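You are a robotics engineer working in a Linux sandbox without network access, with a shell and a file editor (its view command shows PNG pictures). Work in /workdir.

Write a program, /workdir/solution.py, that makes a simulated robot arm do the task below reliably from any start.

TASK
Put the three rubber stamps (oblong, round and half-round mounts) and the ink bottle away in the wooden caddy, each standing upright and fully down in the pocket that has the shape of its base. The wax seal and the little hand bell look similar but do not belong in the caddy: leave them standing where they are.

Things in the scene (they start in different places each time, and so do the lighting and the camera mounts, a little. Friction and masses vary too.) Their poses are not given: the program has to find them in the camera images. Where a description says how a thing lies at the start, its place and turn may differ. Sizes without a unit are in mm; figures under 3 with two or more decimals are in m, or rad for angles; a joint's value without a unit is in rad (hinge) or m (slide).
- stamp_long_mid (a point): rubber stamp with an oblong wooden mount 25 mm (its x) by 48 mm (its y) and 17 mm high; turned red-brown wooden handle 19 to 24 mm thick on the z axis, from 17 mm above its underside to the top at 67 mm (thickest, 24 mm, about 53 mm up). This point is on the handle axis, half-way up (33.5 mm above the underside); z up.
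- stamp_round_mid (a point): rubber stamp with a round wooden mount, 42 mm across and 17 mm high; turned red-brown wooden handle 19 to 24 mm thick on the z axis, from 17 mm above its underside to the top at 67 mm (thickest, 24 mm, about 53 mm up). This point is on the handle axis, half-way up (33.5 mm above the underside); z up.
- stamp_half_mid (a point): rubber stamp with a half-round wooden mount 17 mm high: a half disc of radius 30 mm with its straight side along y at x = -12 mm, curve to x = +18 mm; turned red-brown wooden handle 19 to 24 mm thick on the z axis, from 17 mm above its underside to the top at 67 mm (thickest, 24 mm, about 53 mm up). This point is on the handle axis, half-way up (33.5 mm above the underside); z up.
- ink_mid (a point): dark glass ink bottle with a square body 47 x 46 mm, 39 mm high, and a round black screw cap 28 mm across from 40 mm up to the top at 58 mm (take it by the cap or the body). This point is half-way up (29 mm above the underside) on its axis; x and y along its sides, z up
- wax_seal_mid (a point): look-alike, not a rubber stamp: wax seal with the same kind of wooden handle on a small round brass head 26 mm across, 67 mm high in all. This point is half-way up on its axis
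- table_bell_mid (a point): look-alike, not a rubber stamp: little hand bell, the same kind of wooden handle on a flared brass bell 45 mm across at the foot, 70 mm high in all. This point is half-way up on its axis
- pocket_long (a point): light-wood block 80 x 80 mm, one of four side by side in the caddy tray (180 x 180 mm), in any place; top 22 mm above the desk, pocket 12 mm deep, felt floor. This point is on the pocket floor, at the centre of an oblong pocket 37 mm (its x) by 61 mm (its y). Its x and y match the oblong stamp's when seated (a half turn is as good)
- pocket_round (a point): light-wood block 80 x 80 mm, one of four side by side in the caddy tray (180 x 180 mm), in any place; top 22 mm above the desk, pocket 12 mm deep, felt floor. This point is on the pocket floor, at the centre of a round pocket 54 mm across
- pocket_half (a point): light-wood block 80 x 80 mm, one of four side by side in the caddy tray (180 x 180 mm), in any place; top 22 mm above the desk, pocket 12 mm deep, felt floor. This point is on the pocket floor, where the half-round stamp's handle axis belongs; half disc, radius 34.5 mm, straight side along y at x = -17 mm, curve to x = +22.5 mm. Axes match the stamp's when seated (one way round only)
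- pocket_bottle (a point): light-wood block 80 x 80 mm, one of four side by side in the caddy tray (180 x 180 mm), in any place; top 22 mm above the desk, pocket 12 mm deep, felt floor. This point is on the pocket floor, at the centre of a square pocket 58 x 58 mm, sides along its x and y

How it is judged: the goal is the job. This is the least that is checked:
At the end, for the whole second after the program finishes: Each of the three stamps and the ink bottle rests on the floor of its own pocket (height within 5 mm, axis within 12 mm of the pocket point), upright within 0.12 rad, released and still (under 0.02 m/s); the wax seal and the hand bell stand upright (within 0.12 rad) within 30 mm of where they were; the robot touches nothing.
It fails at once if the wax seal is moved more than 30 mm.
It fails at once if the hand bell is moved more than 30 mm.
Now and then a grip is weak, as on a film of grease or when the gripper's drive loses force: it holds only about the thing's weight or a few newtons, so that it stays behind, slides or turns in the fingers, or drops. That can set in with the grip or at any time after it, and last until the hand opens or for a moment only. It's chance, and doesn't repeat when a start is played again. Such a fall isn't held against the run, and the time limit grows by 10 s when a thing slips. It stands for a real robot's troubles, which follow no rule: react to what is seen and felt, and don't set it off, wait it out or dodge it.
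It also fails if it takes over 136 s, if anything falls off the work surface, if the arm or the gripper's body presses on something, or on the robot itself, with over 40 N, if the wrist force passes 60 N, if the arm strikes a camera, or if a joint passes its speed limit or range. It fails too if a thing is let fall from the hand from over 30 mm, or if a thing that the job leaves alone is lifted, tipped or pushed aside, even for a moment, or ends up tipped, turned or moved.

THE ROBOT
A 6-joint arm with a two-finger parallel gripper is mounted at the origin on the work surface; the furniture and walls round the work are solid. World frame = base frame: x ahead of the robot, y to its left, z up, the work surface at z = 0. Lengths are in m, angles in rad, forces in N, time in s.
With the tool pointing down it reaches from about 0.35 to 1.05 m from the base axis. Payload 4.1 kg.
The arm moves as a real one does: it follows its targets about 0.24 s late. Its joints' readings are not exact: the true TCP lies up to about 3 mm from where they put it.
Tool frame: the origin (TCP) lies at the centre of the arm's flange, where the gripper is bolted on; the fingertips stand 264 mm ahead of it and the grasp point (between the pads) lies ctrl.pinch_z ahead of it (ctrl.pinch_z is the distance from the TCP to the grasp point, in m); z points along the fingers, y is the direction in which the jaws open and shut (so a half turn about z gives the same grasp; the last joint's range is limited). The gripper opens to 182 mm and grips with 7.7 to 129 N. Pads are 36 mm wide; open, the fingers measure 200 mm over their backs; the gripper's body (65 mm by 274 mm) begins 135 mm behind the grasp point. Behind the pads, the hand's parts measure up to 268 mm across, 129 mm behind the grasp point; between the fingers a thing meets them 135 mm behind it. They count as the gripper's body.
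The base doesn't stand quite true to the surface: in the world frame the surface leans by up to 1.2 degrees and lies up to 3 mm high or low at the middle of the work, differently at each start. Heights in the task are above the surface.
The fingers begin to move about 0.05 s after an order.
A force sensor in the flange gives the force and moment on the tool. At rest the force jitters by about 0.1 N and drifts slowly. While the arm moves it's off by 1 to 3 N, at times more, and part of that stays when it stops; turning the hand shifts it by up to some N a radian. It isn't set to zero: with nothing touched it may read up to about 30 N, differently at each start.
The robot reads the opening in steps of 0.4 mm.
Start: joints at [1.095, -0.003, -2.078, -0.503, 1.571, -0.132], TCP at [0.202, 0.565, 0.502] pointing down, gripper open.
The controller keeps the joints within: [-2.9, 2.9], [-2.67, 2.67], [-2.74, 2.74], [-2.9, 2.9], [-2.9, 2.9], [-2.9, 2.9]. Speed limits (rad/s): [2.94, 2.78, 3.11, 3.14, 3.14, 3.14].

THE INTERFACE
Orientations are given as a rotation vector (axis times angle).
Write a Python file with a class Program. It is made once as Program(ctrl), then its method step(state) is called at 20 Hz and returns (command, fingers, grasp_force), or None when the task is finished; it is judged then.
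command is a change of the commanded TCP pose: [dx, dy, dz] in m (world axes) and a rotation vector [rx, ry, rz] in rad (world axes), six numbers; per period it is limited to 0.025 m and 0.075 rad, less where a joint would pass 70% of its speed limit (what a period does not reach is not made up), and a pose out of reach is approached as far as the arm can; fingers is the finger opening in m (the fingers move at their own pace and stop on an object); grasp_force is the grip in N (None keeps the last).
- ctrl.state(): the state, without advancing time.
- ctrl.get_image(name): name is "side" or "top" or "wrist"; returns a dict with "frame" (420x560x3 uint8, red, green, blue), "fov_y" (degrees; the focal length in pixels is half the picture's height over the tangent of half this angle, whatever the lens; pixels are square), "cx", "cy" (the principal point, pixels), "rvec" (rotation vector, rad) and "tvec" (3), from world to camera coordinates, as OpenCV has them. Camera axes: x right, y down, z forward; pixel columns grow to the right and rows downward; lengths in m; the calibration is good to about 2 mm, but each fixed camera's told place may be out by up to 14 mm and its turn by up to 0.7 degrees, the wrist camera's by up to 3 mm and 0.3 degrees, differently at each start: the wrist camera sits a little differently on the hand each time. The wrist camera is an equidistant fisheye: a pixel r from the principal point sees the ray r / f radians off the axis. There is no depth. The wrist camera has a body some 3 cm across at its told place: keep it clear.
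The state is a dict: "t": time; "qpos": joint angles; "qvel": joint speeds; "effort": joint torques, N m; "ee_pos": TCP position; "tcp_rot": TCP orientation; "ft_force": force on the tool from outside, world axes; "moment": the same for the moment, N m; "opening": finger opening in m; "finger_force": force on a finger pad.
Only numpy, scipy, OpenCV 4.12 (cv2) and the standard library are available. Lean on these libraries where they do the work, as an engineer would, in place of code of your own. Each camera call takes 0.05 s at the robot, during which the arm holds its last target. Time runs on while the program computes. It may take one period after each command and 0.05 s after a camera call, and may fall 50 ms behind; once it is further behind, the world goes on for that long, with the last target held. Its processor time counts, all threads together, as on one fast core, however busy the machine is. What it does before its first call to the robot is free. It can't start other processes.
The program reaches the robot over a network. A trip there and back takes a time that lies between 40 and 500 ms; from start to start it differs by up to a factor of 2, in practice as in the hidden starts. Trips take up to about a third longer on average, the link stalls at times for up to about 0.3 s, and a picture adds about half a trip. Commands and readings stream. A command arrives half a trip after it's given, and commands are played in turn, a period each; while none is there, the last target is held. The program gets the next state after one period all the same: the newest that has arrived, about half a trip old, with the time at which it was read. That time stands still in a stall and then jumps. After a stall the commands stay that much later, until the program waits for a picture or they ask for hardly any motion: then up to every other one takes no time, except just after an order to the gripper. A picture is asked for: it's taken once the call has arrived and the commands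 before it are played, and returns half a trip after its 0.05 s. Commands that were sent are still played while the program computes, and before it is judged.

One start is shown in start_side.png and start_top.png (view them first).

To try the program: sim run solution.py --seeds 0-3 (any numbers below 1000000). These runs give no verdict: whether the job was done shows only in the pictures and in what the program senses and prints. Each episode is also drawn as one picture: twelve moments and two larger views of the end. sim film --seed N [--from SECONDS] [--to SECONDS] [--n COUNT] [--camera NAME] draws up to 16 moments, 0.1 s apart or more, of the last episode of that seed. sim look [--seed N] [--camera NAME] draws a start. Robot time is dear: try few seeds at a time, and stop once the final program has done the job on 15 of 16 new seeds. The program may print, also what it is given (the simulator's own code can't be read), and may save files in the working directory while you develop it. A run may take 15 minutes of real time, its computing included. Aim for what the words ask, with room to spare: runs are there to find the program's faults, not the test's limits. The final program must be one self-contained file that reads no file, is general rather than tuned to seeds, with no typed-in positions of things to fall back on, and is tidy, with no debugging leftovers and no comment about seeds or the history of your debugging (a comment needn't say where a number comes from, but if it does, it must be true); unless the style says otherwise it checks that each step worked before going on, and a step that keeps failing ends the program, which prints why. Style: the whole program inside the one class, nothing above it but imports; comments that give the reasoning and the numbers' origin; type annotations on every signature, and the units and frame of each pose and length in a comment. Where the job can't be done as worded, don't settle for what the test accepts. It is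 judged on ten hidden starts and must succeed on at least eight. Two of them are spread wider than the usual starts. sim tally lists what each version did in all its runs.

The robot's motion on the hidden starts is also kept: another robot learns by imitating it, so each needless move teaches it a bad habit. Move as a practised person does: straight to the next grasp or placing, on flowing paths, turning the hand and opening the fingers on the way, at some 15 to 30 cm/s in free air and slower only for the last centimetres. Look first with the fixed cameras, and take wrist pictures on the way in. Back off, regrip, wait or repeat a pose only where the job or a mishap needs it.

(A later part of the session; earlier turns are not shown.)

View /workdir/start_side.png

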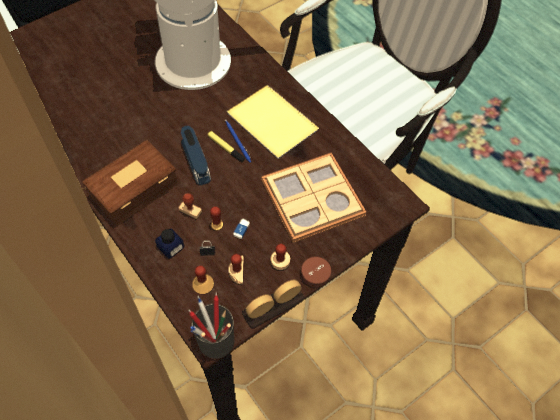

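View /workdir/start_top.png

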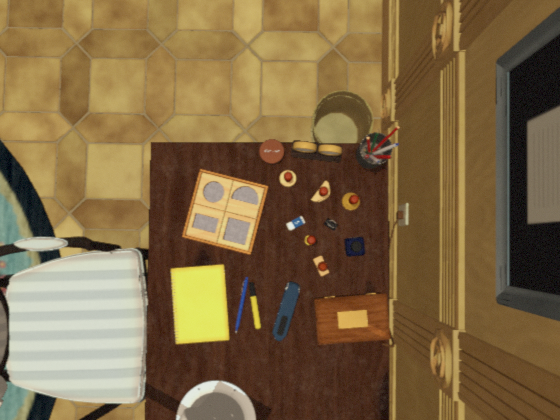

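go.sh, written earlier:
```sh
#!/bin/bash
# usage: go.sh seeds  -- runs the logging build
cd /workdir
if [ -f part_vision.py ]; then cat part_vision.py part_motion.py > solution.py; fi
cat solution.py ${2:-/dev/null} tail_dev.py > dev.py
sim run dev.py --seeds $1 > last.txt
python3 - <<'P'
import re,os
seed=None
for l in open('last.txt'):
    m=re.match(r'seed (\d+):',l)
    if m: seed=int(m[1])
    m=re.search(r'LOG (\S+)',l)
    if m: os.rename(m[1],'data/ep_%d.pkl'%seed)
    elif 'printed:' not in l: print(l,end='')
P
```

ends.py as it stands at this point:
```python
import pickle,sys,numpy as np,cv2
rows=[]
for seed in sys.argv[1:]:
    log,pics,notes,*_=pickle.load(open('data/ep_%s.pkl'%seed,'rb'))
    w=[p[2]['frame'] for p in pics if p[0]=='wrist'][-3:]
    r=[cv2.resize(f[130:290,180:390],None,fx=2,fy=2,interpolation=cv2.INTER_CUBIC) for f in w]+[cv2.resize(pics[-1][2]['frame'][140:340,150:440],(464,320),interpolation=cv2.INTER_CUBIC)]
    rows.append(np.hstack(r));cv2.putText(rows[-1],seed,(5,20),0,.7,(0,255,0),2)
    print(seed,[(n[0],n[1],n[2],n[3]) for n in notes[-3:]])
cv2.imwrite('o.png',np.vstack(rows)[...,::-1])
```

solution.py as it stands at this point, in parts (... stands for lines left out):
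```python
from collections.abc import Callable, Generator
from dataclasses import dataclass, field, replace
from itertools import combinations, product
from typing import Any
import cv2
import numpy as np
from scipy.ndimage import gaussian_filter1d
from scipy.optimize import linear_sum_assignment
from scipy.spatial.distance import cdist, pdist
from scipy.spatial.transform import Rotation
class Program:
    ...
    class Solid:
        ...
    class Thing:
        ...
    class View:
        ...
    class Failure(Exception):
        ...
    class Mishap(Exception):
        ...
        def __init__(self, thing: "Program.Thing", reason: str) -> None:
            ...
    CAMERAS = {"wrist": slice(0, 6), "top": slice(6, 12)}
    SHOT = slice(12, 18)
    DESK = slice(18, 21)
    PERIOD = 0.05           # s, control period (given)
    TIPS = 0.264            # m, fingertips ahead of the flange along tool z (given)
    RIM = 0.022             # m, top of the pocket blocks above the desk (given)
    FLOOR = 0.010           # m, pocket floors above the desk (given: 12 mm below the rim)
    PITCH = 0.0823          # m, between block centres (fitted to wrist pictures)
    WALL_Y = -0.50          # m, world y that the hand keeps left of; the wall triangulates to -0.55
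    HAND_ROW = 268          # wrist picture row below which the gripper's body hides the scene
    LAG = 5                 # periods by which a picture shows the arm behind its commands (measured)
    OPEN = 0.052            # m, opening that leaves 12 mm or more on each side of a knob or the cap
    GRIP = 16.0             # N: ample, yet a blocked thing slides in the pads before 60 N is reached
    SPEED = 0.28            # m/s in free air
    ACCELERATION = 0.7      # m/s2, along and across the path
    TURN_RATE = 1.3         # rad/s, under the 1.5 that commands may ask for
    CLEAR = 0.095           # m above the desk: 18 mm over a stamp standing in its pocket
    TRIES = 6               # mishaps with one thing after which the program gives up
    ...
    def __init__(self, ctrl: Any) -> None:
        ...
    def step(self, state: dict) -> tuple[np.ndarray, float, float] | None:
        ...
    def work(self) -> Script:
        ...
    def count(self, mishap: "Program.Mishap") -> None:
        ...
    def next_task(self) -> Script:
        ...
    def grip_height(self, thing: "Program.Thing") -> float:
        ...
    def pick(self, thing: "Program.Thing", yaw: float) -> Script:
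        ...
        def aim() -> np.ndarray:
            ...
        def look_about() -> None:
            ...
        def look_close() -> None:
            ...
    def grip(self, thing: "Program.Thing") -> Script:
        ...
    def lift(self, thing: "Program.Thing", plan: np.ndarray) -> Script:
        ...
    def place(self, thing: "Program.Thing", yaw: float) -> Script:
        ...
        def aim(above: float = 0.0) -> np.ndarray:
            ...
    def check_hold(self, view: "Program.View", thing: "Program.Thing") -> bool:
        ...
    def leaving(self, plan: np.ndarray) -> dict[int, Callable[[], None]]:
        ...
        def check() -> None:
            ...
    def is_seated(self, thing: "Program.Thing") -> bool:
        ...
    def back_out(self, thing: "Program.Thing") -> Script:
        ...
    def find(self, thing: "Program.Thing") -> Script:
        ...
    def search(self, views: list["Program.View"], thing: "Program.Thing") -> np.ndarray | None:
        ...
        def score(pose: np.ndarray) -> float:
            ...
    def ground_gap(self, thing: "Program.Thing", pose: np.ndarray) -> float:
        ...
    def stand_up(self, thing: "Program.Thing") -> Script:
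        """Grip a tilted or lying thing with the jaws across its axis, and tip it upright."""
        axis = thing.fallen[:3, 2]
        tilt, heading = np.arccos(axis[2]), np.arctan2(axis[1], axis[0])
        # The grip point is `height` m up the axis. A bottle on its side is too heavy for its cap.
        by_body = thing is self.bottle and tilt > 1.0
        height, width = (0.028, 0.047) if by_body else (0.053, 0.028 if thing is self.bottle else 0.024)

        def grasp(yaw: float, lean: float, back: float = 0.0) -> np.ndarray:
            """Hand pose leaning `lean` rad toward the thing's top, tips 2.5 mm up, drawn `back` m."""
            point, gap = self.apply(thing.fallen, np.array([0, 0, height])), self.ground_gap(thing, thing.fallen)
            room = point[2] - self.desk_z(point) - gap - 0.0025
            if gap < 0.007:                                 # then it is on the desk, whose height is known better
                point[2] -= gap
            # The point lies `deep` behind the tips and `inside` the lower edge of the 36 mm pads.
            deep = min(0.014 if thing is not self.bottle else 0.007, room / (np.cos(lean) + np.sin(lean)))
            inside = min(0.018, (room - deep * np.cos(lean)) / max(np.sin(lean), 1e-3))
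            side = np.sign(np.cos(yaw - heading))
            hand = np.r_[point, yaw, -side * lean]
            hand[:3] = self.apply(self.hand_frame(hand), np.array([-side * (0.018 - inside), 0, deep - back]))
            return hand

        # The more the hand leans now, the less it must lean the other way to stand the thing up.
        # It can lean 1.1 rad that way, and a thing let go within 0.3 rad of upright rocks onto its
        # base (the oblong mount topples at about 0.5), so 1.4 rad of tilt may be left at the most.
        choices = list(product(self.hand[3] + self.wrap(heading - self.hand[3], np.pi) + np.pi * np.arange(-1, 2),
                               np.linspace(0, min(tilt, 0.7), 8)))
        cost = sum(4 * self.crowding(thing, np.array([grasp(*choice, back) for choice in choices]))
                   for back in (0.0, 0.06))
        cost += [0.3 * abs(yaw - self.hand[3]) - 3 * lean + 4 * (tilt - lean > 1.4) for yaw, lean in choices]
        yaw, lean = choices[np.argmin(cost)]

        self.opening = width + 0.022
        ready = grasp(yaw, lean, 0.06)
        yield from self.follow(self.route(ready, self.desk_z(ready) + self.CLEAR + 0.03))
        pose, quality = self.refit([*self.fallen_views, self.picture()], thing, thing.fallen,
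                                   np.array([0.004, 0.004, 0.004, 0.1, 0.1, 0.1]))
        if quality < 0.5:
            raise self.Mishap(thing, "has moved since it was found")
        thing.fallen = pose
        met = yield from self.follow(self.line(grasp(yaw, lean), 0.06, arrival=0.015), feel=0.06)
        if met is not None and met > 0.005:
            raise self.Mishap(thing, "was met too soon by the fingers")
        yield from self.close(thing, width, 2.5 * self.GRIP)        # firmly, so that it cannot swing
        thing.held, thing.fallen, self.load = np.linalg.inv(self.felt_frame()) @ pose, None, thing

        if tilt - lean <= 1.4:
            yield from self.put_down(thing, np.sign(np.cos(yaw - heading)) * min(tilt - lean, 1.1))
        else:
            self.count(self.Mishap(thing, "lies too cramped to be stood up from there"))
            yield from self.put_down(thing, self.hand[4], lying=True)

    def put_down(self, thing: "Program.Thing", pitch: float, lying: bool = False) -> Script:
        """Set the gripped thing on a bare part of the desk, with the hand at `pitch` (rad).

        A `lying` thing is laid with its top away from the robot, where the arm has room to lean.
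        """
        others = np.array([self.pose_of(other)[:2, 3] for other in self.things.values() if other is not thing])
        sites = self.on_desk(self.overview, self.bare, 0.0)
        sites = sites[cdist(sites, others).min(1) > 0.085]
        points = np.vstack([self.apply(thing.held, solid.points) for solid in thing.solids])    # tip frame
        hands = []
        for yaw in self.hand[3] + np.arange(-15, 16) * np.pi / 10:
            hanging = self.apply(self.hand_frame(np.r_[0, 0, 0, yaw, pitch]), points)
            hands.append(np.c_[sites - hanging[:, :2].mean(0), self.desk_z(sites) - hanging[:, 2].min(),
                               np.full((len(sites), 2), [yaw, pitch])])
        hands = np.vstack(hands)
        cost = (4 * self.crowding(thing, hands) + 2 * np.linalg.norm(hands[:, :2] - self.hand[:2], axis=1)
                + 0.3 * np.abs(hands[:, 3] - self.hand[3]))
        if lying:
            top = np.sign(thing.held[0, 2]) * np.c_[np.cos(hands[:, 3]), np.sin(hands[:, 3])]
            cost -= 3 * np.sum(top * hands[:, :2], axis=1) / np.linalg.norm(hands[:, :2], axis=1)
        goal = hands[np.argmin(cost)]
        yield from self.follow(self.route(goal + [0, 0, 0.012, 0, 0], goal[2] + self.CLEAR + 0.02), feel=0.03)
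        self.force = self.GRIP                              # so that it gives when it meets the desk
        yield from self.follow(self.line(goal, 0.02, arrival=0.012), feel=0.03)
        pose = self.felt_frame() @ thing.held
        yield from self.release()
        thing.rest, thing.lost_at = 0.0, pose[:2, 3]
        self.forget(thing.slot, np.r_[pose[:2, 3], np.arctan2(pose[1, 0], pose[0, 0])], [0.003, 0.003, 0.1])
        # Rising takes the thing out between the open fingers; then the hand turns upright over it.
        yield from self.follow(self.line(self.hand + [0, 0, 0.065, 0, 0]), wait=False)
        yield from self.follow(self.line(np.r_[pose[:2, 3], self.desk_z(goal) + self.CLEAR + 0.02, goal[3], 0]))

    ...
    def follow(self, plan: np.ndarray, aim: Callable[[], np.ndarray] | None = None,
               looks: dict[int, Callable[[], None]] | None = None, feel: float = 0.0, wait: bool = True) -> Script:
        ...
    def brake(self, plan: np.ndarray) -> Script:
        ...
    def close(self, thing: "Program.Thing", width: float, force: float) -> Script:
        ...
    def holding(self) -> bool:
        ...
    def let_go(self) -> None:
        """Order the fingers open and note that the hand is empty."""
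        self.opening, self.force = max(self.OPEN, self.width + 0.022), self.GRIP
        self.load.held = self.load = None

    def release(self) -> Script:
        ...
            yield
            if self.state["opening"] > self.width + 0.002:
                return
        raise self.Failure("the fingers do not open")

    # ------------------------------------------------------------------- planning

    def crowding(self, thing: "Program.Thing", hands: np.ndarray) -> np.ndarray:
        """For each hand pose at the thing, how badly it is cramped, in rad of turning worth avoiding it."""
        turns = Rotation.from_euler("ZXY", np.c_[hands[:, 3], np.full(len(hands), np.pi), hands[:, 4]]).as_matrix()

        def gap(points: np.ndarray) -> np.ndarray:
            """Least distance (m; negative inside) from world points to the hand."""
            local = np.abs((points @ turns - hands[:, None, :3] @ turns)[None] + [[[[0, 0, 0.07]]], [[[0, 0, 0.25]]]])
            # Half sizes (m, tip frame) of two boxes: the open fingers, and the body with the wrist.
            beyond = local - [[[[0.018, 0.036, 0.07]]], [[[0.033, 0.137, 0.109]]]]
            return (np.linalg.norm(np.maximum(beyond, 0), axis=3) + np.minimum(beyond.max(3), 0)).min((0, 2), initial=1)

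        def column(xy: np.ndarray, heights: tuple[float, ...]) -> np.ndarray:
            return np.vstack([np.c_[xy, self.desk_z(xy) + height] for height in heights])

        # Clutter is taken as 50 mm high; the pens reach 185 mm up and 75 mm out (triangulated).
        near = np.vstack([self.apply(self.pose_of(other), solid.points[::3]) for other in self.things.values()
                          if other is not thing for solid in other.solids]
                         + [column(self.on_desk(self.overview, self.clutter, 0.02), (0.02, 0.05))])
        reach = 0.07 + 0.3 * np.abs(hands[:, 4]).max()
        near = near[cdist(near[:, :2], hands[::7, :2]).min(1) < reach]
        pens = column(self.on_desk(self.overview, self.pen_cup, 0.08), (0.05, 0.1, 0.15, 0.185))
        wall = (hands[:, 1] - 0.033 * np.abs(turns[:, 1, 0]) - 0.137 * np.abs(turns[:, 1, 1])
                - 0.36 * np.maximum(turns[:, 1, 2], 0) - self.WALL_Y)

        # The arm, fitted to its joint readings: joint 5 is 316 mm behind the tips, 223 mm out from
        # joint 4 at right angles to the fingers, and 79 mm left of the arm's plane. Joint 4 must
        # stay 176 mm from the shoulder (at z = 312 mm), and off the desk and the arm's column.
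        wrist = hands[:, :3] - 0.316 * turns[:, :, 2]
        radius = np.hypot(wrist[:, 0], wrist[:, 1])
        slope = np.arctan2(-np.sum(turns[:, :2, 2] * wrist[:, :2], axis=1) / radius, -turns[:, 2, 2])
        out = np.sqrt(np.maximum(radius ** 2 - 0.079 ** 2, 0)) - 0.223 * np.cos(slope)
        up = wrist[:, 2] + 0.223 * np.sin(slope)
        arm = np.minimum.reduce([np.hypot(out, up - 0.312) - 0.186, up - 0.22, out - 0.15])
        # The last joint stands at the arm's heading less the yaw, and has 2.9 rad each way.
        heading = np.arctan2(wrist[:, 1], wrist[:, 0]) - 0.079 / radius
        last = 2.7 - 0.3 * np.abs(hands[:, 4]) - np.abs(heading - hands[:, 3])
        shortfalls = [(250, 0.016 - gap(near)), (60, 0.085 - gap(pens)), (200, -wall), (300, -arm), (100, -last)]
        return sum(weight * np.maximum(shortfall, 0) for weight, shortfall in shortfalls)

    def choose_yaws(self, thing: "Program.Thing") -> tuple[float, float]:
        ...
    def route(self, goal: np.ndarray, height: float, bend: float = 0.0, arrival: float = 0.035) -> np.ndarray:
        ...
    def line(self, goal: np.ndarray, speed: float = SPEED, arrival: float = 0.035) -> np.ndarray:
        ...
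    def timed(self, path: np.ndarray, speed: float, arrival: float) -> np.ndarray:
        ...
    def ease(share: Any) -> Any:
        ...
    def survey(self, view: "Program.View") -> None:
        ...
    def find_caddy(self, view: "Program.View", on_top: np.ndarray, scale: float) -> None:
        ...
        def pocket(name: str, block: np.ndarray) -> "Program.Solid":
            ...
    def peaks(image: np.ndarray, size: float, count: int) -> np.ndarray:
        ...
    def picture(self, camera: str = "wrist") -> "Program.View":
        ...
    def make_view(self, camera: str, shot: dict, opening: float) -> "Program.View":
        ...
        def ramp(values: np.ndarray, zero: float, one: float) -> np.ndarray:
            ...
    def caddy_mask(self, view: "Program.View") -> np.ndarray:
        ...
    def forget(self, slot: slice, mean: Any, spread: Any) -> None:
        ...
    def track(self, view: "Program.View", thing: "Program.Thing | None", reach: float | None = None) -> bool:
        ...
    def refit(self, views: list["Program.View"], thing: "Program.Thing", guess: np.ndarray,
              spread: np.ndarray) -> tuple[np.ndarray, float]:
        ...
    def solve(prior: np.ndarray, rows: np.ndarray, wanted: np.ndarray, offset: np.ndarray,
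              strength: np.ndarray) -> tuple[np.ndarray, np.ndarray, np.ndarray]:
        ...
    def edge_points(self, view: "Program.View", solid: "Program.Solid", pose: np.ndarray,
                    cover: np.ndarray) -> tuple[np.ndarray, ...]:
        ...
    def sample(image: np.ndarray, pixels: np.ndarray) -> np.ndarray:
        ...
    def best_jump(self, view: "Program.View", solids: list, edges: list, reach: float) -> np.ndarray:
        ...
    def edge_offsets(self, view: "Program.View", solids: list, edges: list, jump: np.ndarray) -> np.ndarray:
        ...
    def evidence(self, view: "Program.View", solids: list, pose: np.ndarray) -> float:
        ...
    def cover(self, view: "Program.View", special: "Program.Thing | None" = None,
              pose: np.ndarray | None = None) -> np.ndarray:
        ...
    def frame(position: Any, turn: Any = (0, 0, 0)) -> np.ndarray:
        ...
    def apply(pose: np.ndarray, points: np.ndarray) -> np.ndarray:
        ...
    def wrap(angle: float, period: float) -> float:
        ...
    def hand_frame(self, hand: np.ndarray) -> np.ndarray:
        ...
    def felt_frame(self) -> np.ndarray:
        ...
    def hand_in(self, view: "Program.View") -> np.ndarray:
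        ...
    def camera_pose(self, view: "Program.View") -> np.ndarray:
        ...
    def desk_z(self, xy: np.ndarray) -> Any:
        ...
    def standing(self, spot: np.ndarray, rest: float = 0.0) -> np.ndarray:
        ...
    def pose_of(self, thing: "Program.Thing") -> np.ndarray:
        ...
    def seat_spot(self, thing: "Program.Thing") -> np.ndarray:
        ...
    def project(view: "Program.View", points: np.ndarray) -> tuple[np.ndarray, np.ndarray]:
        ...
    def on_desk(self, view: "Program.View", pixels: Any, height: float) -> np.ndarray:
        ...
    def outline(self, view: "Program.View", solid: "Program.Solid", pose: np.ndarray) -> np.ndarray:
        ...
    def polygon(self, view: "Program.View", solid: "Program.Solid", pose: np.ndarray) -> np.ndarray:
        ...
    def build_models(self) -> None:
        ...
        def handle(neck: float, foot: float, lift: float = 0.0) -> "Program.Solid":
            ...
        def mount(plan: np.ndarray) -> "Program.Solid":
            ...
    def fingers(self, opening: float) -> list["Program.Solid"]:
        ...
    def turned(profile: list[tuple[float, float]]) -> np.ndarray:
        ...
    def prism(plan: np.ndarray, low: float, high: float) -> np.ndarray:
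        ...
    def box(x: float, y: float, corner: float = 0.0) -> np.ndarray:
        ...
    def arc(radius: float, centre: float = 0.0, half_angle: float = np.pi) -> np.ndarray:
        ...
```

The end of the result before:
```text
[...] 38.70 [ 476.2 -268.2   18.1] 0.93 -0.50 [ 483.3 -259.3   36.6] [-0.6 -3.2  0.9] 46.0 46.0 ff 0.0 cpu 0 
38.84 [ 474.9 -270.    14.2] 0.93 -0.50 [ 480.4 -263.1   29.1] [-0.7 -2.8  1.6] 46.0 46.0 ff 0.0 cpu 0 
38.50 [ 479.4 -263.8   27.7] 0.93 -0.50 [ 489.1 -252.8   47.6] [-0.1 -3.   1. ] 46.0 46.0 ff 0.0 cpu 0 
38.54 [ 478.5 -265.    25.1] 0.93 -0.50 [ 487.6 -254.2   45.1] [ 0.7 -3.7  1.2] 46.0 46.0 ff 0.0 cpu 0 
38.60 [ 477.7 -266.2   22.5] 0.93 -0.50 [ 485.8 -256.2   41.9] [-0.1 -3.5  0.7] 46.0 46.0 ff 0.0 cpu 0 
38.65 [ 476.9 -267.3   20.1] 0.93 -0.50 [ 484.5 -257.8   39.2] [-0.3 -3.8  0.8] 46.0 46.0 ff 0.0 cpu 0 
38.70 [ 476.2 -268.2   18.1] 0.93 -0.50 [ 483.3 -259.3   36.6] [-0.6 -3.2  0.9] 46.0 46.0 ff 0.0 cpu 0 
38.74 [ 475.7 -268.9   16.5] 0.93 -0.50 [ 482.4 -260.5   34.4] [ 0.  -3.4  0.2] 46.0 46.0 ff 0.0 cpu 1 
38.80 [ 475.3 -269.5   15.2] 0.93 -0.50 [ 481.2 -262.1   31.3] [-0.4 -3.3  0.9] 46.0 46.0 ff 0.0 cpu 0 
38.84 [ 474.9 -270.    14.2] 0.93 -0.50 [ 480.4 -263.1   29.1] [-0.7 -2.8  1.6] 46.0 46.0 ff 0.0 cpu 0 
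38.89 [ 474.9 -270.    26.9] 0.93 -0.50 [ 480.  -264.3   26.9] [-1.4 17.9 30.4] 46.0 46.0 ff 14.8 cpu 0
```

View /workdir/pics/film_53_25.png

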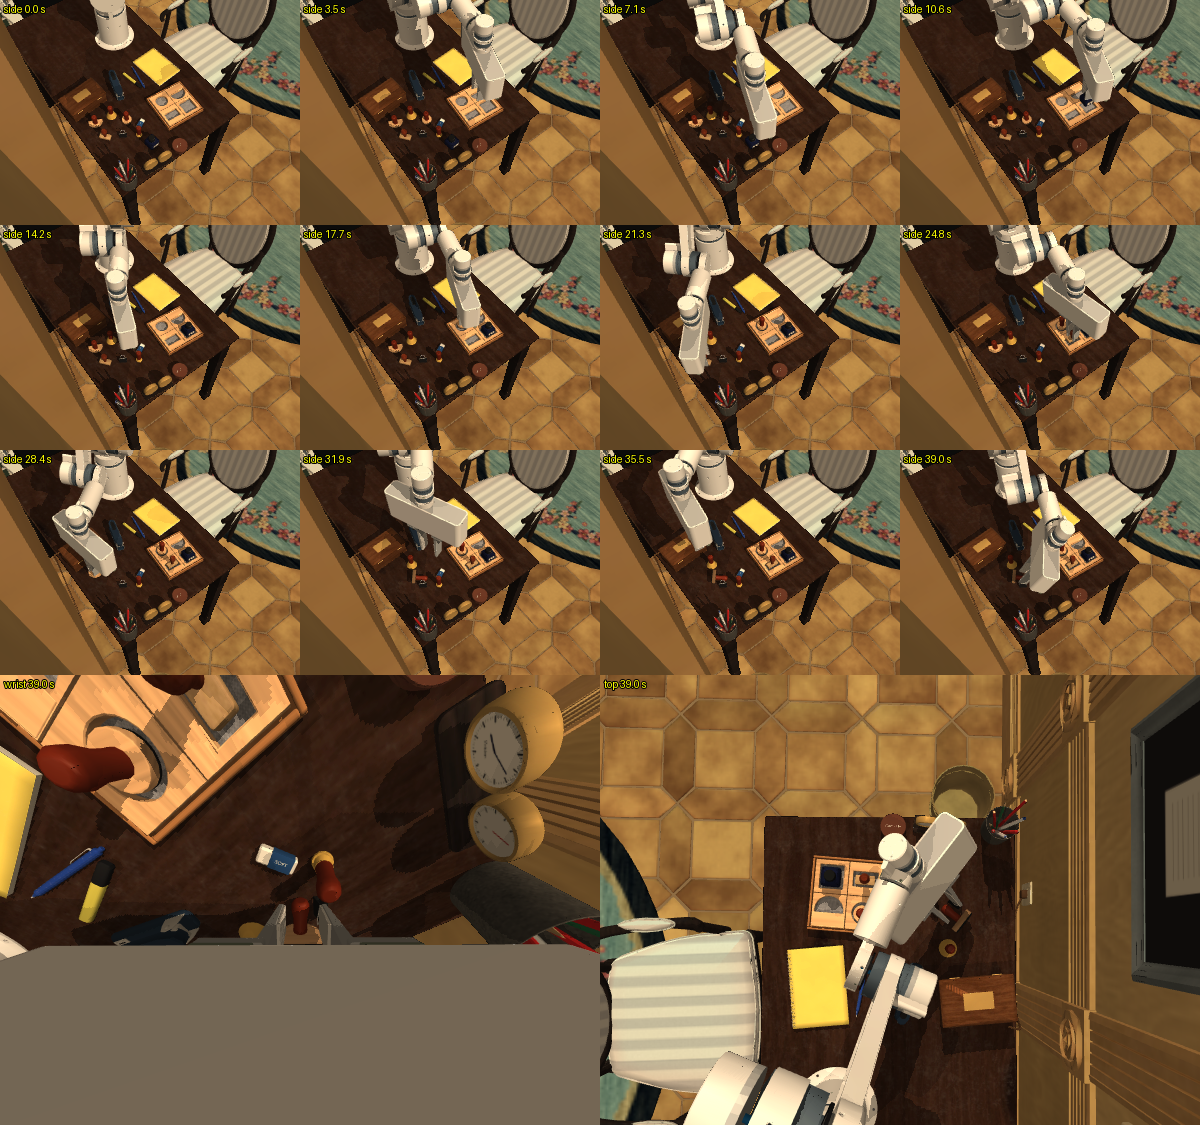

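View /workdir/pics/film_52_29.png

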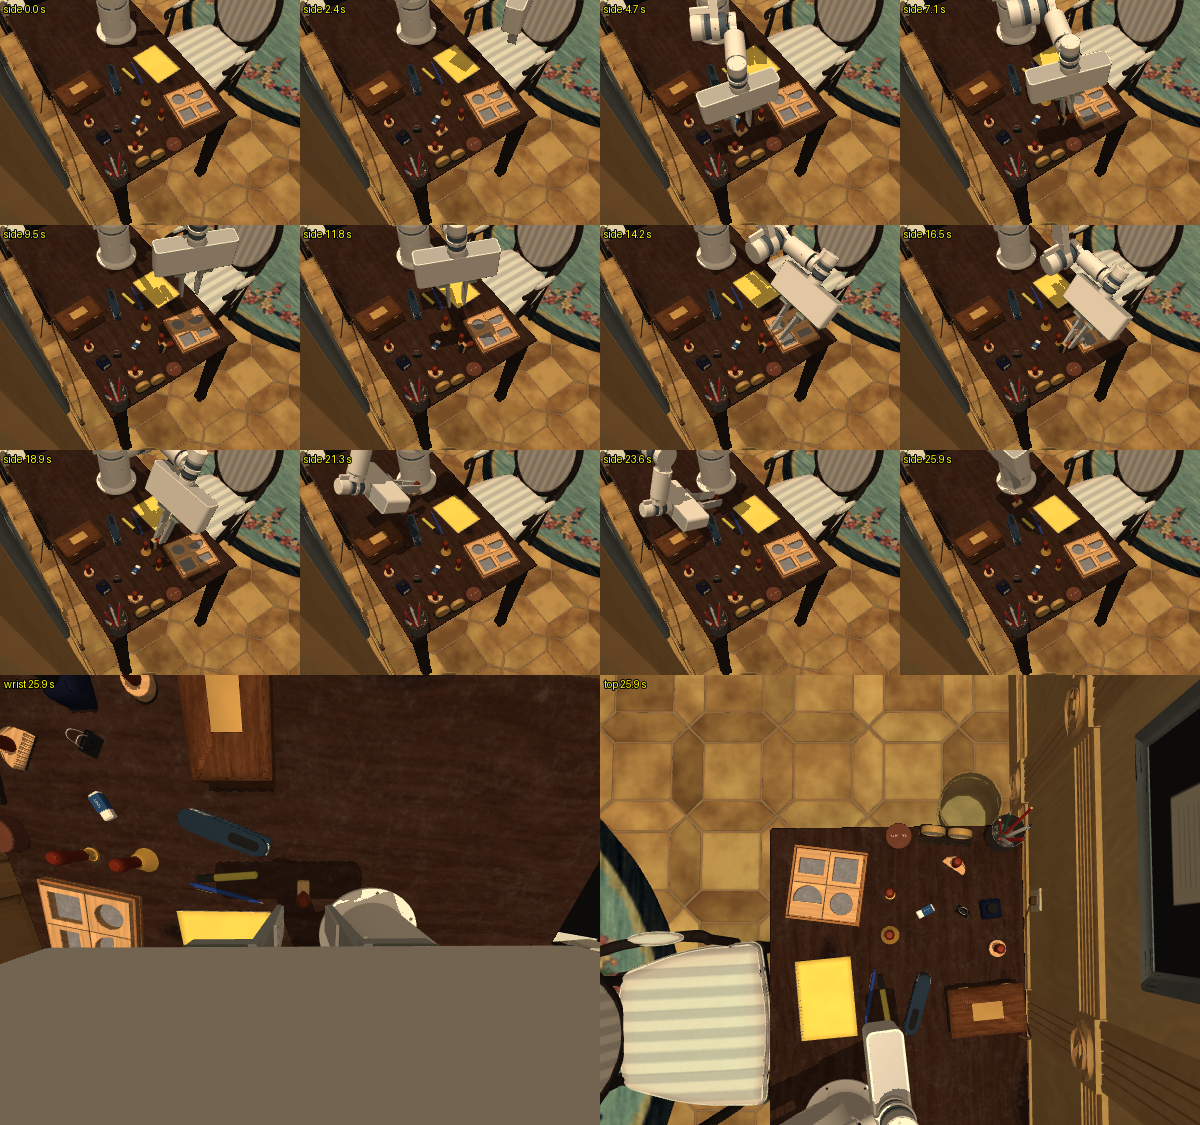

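```bash
cd /workdir && export OMP_NUM_THREADS=1 OPENBLAS_NUM_THREADS=1; cat t_top2.py; sed 's/        return sum(weight \* np.maximum(shortfall, 0) for weight, shortfall in shortfalls)/        self.sf=[s for w,s in shortfalls]\n&/' solution.py > sol_dbg.py; cat > t_sf.py <<'E'
import pickle,glob,numpy as np
from sol_dbg import Program
np.set_printoptions(precision=0,suppress=True,linewidth=200)
fs=sorted(glob.glob('data/start_*.pkl'))
log,pics,*_=pickle.load(open('data/ep_6.pkl','rb'))
shots=[(f,pickle.load(open(f,'rb'))) for f in fs]
print(type(shots[0][1]), shots[0][1].keys() if isinstance(shots[0][1],dict) else len(shots[0][1]))
E
python3 t_sf.py
```

```text
import pickle,glob,numpy as np,time
np.set_printoptions(precision=3,suppress=True,linewidth=200)
from solution import Program
rmin=[]
for f in sorted(glob.glob('data/start*')):
    d=pickle.load(open(f,'rb'))
    class C:
        def state(s): return d['state']
    p=Program(C());t0=time.time();p.survey(p.make_view('top',d['top'],.1));o=[];ts=time.time()-t0
    for t in p.things.values():
        rmin.append(np.hypot(*p.mean[t.slot][:2]))
        if t.seat is not None:
            t0=time.time();a,b=p.choose_yaws(t);dt=time.time()-t0
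            o.append('%5.2f>%5.2f (%.1f)'%(a,b,p.crowding(t,np.r_[p.mean[t.slot][:2],p.grip_height(t),a,0][None])[0]))
    print(f[-7:-4],p.pen_cup,len(p.clutter),len(p.bare),'%.2f %.3f'%(ts,dt),*o)
print(np.sort(rmin)[:8])
<class 'dict'> dict_keys(['top', 'side', 'wrist', 'state'])
```

```bash
cd /workdir && export OMP_NUM_THREADS=1 OPENBLAS_NUM_THREADS=1; cat > t_sf.py <<'E'
import pickle,glob,numpy as np
from sol_dbg import Program
np.set_printoptions(precision=0,suppress=True,linewidth=200)
for f in sorted(glob.glob('data/start*')):
    d=pickle.load(open(f,'rb'))
    class C:
        def state(s): return d['state']
    p=Program(C());p.survey(p.make_view('top',d['top'],.1))
    for t in p.things.values():
        if t.seat is not None:
            a,b=p.choose_yaws(t);c=p.crowding(t,np.r_[p.mean[t.slot][:2],p.grip_height(t),a,0][None])[0]
            if c>.4: print(f[-7:-4],t.name,p.mean[t.slot][:2]*1e3,'%.2f %.1f'%(a,c),np.array(p.sf)[:,0]*1e3)
print(p.on_desk(p.overview,p.pen_cup,.08))
E
python3 t_sf.py
```

```text
000 oblong stamp [ 529. -396.] 0.97 1.0 [ -27.   12.    1. -126. -973.]
000 round stamp [ 565. -327.] -0.26 0.6 [   -7.     9.   -32.  -126. -2311.]
002 ink bottle [ 606. -327.] -0.26 2.7 [  -23.    45.   -32.  -140. -2347.]
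003 oblong stamp [ 488. -411.] 1.14 0.5 [-984.    8.   -2. -126. -736.]
005 round stamp [ 561. -384.] 0.88 2.2 [ -984.    36.    -3.  -126. -1106.]
006 round stamp [ 606. -315.] 2.10 2.3 [ -28.   39.  -87. -126.   -5.]
009 round stamp [ 587. -370.] 0.70 2.1 [ -984.    35.    -4.  -126. -1320.]
009 half-round stamp [ 566. -171.] -0.08 1.1 [    4.   -19.  -190.  -126. -2355.]
010 half-round stamp [ 441. -267.] 1.23 0.5 [   2.  -19. -156. -103. -776.]
011 half-round stamp [ 566. -373.] 0.70 2.6 [  -11.    44.    -1.  -126. -1297.]
012 oblong stamp [ 591. -309.] -0.34 2.2 [  -30.    37.   -51.  -126. -2444.]
013 oblong stamp [ 552. -217.] 2.19 0.8 [   3.  -69. -176. -126.   -5.]
016 half-round stamp [ 591. -347.] -0.17 2.7 [  -17.    45.   -12.  -126. -2223.]
018 half-round stamp [ 611. -316.] 2.10 4.0 [  -9.   66.  -87. -126.   -9.]
019 oblong stamp [ 615. -318.] -0.17 3.3 [  -13.    55.   -41.  -126. -2277.]
022 round stamp [ 595. -369.] 0.62 4.3 [    3.    60.     0.  -126. -1415.]
023 ink bottle [ 571. -356.] 0.01 1.9 [ -984.    32.    -6.  -140. -2019.]
[[ 1. -0.]]
```

```bash
cd /workdir && export OMP_NUM_THREADS=1 OPENBLAS_NUM_THREADS=1; ls *.py; cat > t_pens.py <<'E'
import pickle,numpy as np,cv2,sys
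from solution import Program
T=[];V=[]
for seed in (30,):
    log,pics,notes,_=pickle.load(open('data/ep_%s.pkl'%seed,'rb'))
    class C:
        def state(s): return log[0][0]
    p=Program(C());p.survey(p.make_view('top',pics[1][2],.18));p.mean=notes[-1][4].copy();cup=p.on_desk(p.overview,p.pen_cup,.08)[0];print(cup,p.desk_z(cup))
    for k,(n,_,d) in enumerate(pics[1:],1):
        v=p.make_view(n,d,.05);q=p.apply(np.linalg.inv(p.camera_pose(v)),np.array([[*cup,.14]]));c=p.project(v,q)[0][0]
        if 40<c[0]<520 and 40<c[1]<230:
            im=cv2.resize(cv2.getRectSubPix(d['frame'],(140,140),tuple(map(float,c))),None,fx=3,fy=3,interpolation=cv2.INTER_CUBIC)
            cv2.putText(im,'%d'%k,(5,20),0,.6,(0,255,0),2);T.append(im);V.append((k,c,v))
T=T[:12]
while len(T)%4: T.append(0*T[0])
cv2.imwrite('o.png',np.vstack([np.hstack(T[i:i+4]) for i in range(0,len(T),4)])[...,::-1])
E
python3 t_pens.py
```

View /workdir/o.png

```text
audit.py
cal.py
cal2.py
cal3.py
desc.py
dev.py
ends.py
forces.py
kin.py
kin2.py
liftdrift.py
patch_drop.py
probe0.py
probe1.py
replay.py
show.py
sol_dbg.py
solution.py
t_clut.py
t_haze.py
t_haze2.py
t_haze3.py
t_haze4.py
t_search9.py
t_sf.py
t_top.py
t_top2.py
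t_w.py
tail_dev.py
tr.py
twist.py
v1.py
v10.py
v2.py
v3.py
v4.py
v5.py
v6.py
v7.py
v8.py
v9.py
weak.py
[ 0.66659793 -0.35737339] 0.00326530115574513
```

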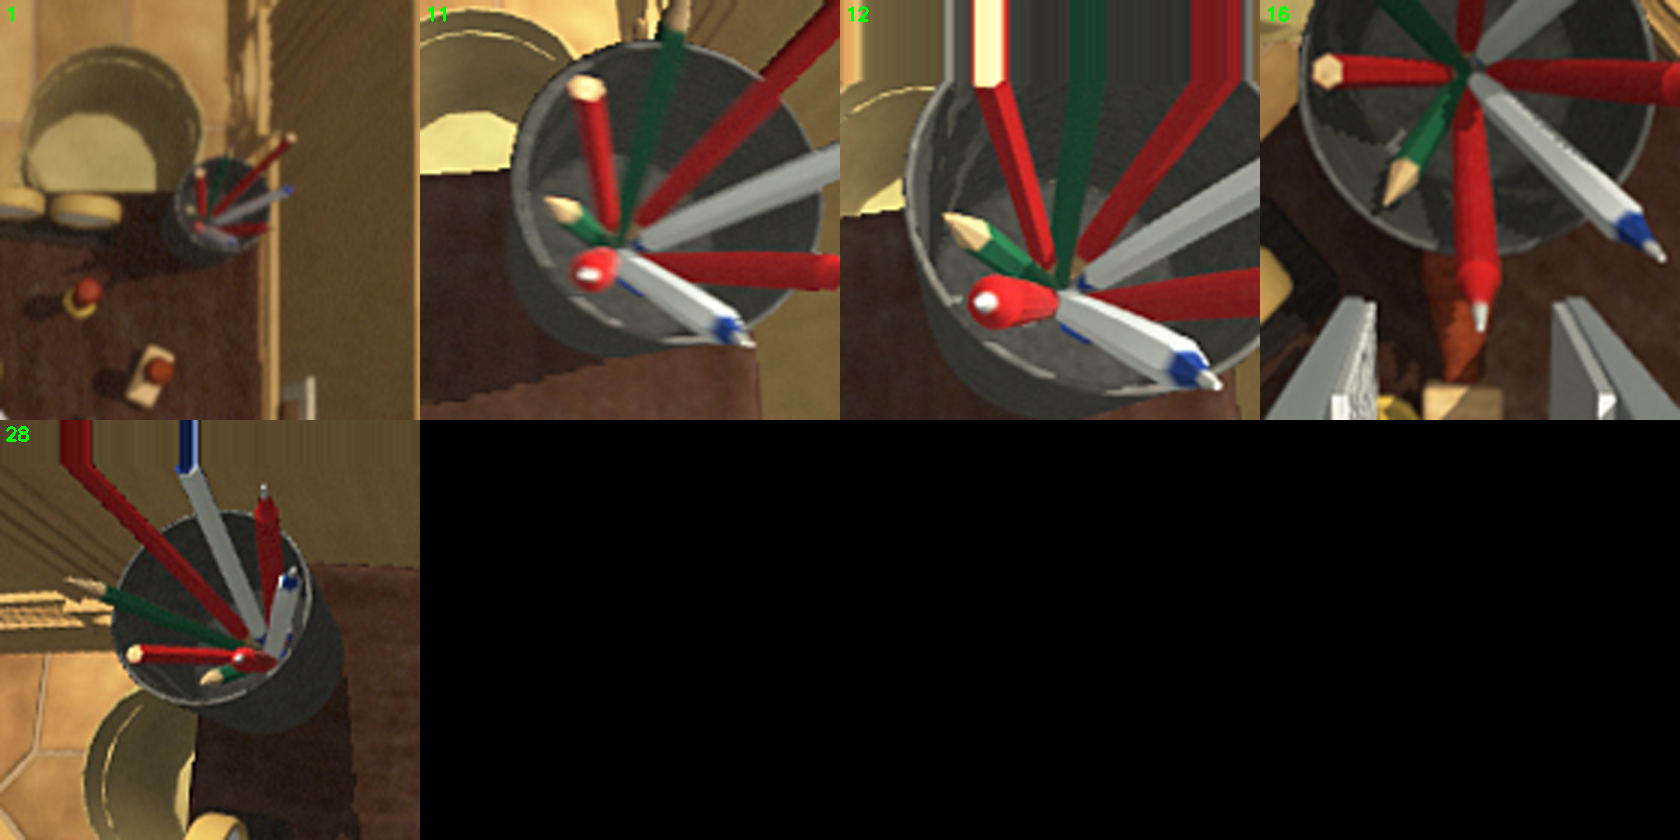

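```bash
cd /workdir && export OMP_NUM_THREADS=1 OPENBLAS_NUM_THREADS=1; cat >> t_pens.py <<'E'
np.set_printoptions(precision=0,suppress=True)
W={k:(i,c,v) for i,(k,c,v) in enumerate(V)}
obs={'red pen near':{11:(591,273),12:(985,300),16:(1479,328),28:(238,658)},'white near':{11:(752,345),12:(1220,386),16:(1664,260),28:(293,568)},
'green short':{11:(545,200),12:(945,214),16:(1384,207),28:(200,682)},'red short':{11:(586,87),16:(1327,71),28:(134,654),1:(200,173)},
'green long':{11:(684,0),28:(66,579)},'red pen far':{1:(275,228),28:(264,485)},'cup bottom':{11:(625,240),16:(1470,72),28:(268,655)}}
for n,o in obs.items():
    A=np.zeros((3,3));b=np.zeros(3)
    for k,(x,y) in o.items():
        i,c,v=W[k];px=c+(np.array([x-420*(i%4),y-420*(i//4)])-209.5)/3
        a0,a1=(p.on_desk(v,[px],h)[0] for h in(0,.1));a0=np.r_[a0,p.desk_z(a0)];a1=np.r_[a1,p.desk_z(a1)+.1];d=(a1-a0)/np.linalg.norm(a1-a0);M=np.eye(3)-np.outer(d,d);A+=M;b+=M@a0
    x=np.linalg.solve(A,b);print(n,(x-np.r_[cup,p.desk_z(cup)])*1e3)
E
python3 t_pens.py
```

```text
[ 0.66659793 -0.35737339] 0.00326530115574513
red pen near [-15.  12. 148.]
white near [-29. -18. 148.]
green short [  9.  13. 111.]
red short [ 37.   2. 109.]
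green long [-22.  27. 280.]
red pen far [-16. -47. 151.]
cup bottom [ 16. -22.  13.]
```

```bash
cd /workdir && export OMP_NUM_THREADS=1 OPENBLAS_NUM_THREADS=1; python3 - <<'E'
s=open('solution.py').read()
def rep(a,b):
    global s
    assert s.count(a)==1,(s.count(a),a)
    s=s.replace(a,b)
rep('''    def crowding(self, thing: "Program.Thing", hands: np.ndarray) -> np.ndarray:
        """For each hand pose at the thing, how badly it is cramped, in rad of turning worth avoiding it."""''',
'''    def crowding(self, thing: "Program.Thing", hands: np.ndarray, opening: float = OPEN) -> np.ndarray:
        """For each hand pose at the thing, how badly it is cramped, in rad of turning worth avoiding it.

        The fingers are `opening` m apart. Touching something costs 4.
        """''')
rep("beyond = local - [[[[0.018, 0.036, 0.07]]]","beyond = local - [[[[0.018, opening / 2 + 0.01, 0.07]]]")
rep('''        # Clutter is taken as 50 mm high; the pens reach 185 mm up and 75 mm out (triangulated).
''','''        # Clutter is taken as 50 mm high. Only what is within the hand's reach needs checking.
''')
rep('''        near = near[cdist(near[:, :2], hands[::7, :2]).min(1) < reach]
        pens = column(self.on_desk(self.overview, self.pen_cup, 0.08), (0.05, 0.1, 0.15, 0.185))
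''','''        near = near[cdist(near[:, :2], hands[::7, :2]).min(1) < reach]
        # Most pens end 150 mm up (triangulated). The odd pencil is longer, so a wider berth is worth a little.
        cup = self.on_desk(self.overview, self.pen_cup, 0.08)
        near = np.vstack([near, column(cup + self.arc(0.045)[::2], (0.05, 0.1, 0.15))])
        pens = column(cup, (0.185,))
''')
a=s.index('        # The more the hand leans now');b=s.index('        yield from self.follow(self.route(ready')
s=s[:a]+'''        # The more the hand leans now, the less it must lean the other way to stand the thing up.
        # It can lean 1.1 rad that way, and a thing let go within 0.3 rad of upright rocks onto its
        # base (the oblong mount topples at about 0.5), so at most 1.4 rad of tilt may be left.
        self.opening = width + 0.018
        choices = list(product(self.hand[3] + self.wrap(heading - self.hand[3], np.pi) + np.pi * np.arange(-1, 2),
                               np.linspace(0, min(tilt, 0.7), 8)))
        cramped = np.maximum(*(self.crowding(thing, np.array([grasp(*choice, back) for choice in choices]), self.opening)
                               for back in (0.0, 0.06)))
        best = np.argmin(2 * cramped + [0.3 * abs(yaw - self.hand[3]) - 2 * lean + 3 * (tilt - lean > 1.4)
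                                        for yaw, lean in choices])
        if cramped[best] > 6:
            raise self.Failure(f"the {thing.name} has fallen where the hand has no room to take it")
        yaw, lean = choices[best]
        ready = grasp(yaw, lean, 0.06)
'''+s[b:]
rep('''        met = yield from self.follow(self.line(grasp(yaw, lean), 0.06, arrival=0.015), feel=0.06)
''','''        # Creep in: the arm runs on for 0.35 s after a touch, and the fingers hardly give.
        yield from self.follow(self.line(grasp(yaw, lean, 0.03), 0.08, arrival=0.015), wait=False)
        met = yield from self.follow(self.line(grasp(yaw, lean), 0.012), feel=0.06)
''')
a=s.index('        A `lying` thing is laid');b=s.index('        goal = hands[np.argmin(cost)]')
s=s[:a]+'''        The place is to suit the next grasp too: a leaning one if the thing is left `lying`.
        """
        others = np.array([self.pose_of(other)[:2, 3] for other in self.things.values() if other is not thing])
        sites = self.on_desk(self.overview, self.bare, 0.0)
        # Pointing down at the desk, the hand gets no nearer to the base than about 0.4 m.
        sites = sites[(cdist(sites, others).min(1) > 0.075) & (np.linalg.norm(sites, axis=1) > 0.42)]
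        if len(sites) == 0:
            raise self.Failure(f"there is no room to put the {thing.name} down")
        points = np.vstack([self.apply(thing.held, solid.points) for solid in thing.solids])    # tip frame
        hands = []
        for yaw in self.hand[3] + np.arange(-15, 16) * np.pi / 10:
            hanging = self.apply(self.hand_frame(np.r_[0, 0, 0, yaw, pitch]), points)
            hands.append(np.c_[sites - hanging[:, :2].mean(0), self.desk_z(sites) - hanging[:, 2].min(),
                               np.full((len(sites), 2), [yaw, pitch])])
        hands = np.vstack(hands)
        later = np.c_[hands[:, :4], np.full(len(hands), -0.6 * np.sign(thing.held[0, 2]) * lying)]
        cost = (2 * sum(self.crowding(thing, poses, self.width + 0.022) for poses in (hands, later))
                + 2 * np.linalg.norm(hands[:, :2] - self.hand[:2], axis=1) + 0.3 * np.abs(hands[:, 3] - self.hand[3]))
'''+s[b:]
rep("self.opening, self.force = max(self.OPEN, self.width + 0.022), self.GRIP","self.opening, self.force = max(self.OPEN, self.width + 0.022), self.GRIP")
rep("self.crowding(thing, poses, self.width + 0.022)","self.crowding(thing, poses, max(self.OPEN, self.width + 0.022))")
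open('solution.py','w').write(s)
E
python3 t_top2.py | tail -26 | cut -c1-120; ./go.sh 29-32 patch_drop.py
```

```text
000 (371, 153) 509 244 0.18 0.004  0.97> 0.69 (1.0) -0.26>-0.26 (0.6)  1.23> 2.13 (0.0)  1.23> 0.91 (0.0)
001 (359, 139) 479 262 0.19 0.004  1.23> 0.50 (0.0)  1.23> 1.23 (0.0)  1.23>-0.49 (0.0)  0.53> 0.87 (0.0)
002 (361, 143) 469 262 0.18 0.004  0.79> 0.95 (0.0)  1.23> 1.23 (0.0)  0.53> 2.51 (0.0) -0.34>-0.79 (3.9)
003 (365, 143) 513 266 0.18 0.004  1.14>-0.40 (0.5)  1.23> 1.23 (0.0)  1.23>-0.44 (0.0)  1.23> 1.08 (0.0)
004 (360, 154) 465 235 0.18 0.004  0.70> 2.04 (0.0)  1.23> 1.23 (0.0)  1.23>-0.18 (0.0)  1.23> 0.76 (0.0)
005 (362, 148) 455 260 0.18 0.003  1.23> 2.71 (0.0)  0.88> 0.88 (2.2)  0.79> 2.48 (0.0)  0.97> 1.22 (0.0)
006 (364, 145) 499 268 0.19 0.004  1.58> 2.01 (0.0)  2.10> 2.10 (2.3)  0.88> 1.19 (0.0)  1.23> 1.90 (0.0)
007 (355, 139) 481 280 0.18 0.004  0.62> 0.54 (0.0)  1.58> 1.58 (0.0)  0.44> 2.60 (0.0)  2.10> 2.50 (0.2)
008 (360, 149) 448 256 0.18 0.004  0.70>-0.79 (0.0)  1.23> 1.23 (0.0)  1.23> 0.55 (0.0)  1.40> 1.11 (0.0)
009 (371, 147) 461 265 0.17 0.004  1.23> 0.26 (0.0)  0.70> 0.70 (2.1) -0.08> 2.51 (1.1)  1.23> 1.34 (0.0)
010 (352, 145) 526 240 0.19 0.004  1.23> 1.74 (0.0)  0.70> 0.70 (0.0)  1.23>-2.03 (0.5)  1.05> 0.45 (0.0)
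011 (367, 156) 472 238 0.18 0.004  1.23>-0.09 (0.0)  1.14> 1.14 (0.0)  0.62> 0.22 (3.5)  1.23> 0.47 (0.0)
012 (362, 151) 470 255 0.18 0.004 -0.34>-0.36 (2.2)  1.23> 1.23 (0.0)  0.79> 2.47 (0.0)  1.23> 1.36 (0.0)
013 (367, 137) 524 251 0.19 0.004  2.19> 0.89 (0.8)  1.23> 1.23 (0.0)  0.70>-1.72 (0.0)  1.23> 1.17 (0.0)
014 (364, 151) 481 262 0.17 0.004  1.23> 2.56 (0.0)  1.23> 1.23 (0.0)  1.49>-1.00 (0.0)  0.70> 0.01 (0.0)
015 (369, 145) 424 222 0.18 0.005  1.75>-0.13 (0.0)  1.49> 1.49 (0.1)  0.70>-2.43 (0.0)  1.23> 1.31 (0.0)
016 (367, 144) 467 266 0.18 0.004  1.23> 0.46 (0.0)  1.58> 1.58 (0.0) -0.26> 0.93 (3.5)  0.79> 0.22 (0.0)
017 (366, 140) 664 254 0.19 0.004  0.97> 0.60 (0.0)  1.84> 1.84 (0.0)  1.23> 2.15 (0.0)  1.23> 0.73 (0.0)
018 (366, 150) 481 262 0.18 0.004  1.23> 0.61 (0.0)  0.70> 0.70 (0.0) -0.43>-1.13 (8.5)  1.75> 2.25 (0.0)
019 (359, 148) 504 224 0.18 0.003 -0.26>-0.88 (6.6)  1.23> 1.23 (0.0)  1.14> 2.23 (0.0)  1.23> 1.52 (0.0)
020 (356, 144) 605 271 0.18 0.004  1.23>-0.18 (0.0)  2.10> 2.10 (0.3)  0.88> 2.53 (0.0)  1.23> 1.38 (0.0)
021 (361, 157) 545 232 0.18 0.004  1.23> 1.48 (0.0)  1.23> 1.23 (0.0)  1.23>-2.25 (0.0)  1.14> 1.66 (0.0)
022 (365, 158) 445 236 0.17 0.004  1.58> 2.05 (0.0)  0.01> 0.01 (7.3)  1.14> 2.57 (0.0)  1.23> 0.88 (0.0)
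023 (356, 151) 511 256 0.19 0.004  1.23> 2.38 (0.0)  1.23> 1.23 (0.0)  1.23>-1.71 (0.0)  0.01>-0.41 (1.9)
[0.415 0.416 0.421 0.428 0.439 0.44  0.44  0.444]
seed 29: ran (58.73 s, 1.17 s of it while the program computed)
  peaks (forces smoothed over 0.04 s; joint_speed as a share of its limit): {'wrist_N': 10.1, 'joint_speed': 0.37}
    forced drop oblong stamp 6.7583
    7.4 s: the oblong stamp slipped out of the fingers.
    search [(734, 2.01), (1167, 1.87), (1527, 1.87), (1634, 1.86), (1646, 1.86), (1659, 1.86)] [[-0.103, 0.953, -0.286], [0.585, -0.119, 0.028]]
    All four things are in their pockets.
    holds [(1.1, 0.03, 0.87), (-0.0, 0.0, 0.92), (1.2, 0.02, 0.69), (0.4, 0.0, 0.94)]
seed 30: ran (30.17 s, 0.9 s of it while the program computed)
  peaks (forces smoothed over 0.04 s; joint_speed as a share of its limit): {'wrist_N': 7.36, 'joint_speed': 0.34}
    5.9 s: the ink bottle slipped out of the fingers.
    forced drop oblong stamp 23.9
    24.4 s: the oblong stamp slipped out of the fingers.
    search [(1695, 1.58), (1951, 1.38)] [[0.954, -0.232, 0.19], [0.582, -0.347, 0.008]]
    Stopped: the oblong stamp has fallen where the hand has no room to take it.
    holds [(-1.6, 0.01, 0.71), (0.6, 0.0, 1.0)]
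seed 31: ran (60.43 s, 1.98 s of it while the program computed)
  peaks (forces smoothed over 0.04 s; joint_speed as a share of its limit): {'wrist_N': 9.17, 'joint_speed': 0.37}
    12.2 s: the round stamp is gripped too weakly.
    forced drop half-round stamp 30.5167
    31.1 s: the half-round stamp slipped out of the fingers.
    search [(772, 1.62), (894, 1.62), (900, 1.62)] [[-0.069, 0.996, -0.052], [0.535, -0.293, 0.024]]
    All four things are in their pockets.
    holds [(-4.3, 0.03, 0.88), (-0.0, 0.0, 1.0), (-1.8, 0.02, 0.81), (-1.7, 0.04, 1.0)]
seed 32: ran (26.3 s, 2.08 s of it while the program computed)
  peaks (forces smoothed over 0.04 s; joint_speed as a share of its limit): {'wrist_N': 10.52, 'joint_speed': 0.44}
    forced drop half-round stamp 12.2333
    12.8 s: the half-round stamp slipped out of the fingers.
    search [] None
    search [] None
    search [] None
    Stopped: the half-round stamp cannot be found again.
    holds [(-0.1, 0.01, 0.91)]
seed 29 drawn, picture: /workdir/pics/film_57_29.png
seed 30 drawn, picture: /workdir/pics/film_57_30.png
seed 31 drawn, picture: /workdir/pics/film_57_31.png
seed 32 drawn, picture: /workdir/pics/film_57_32.png
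4 run
```

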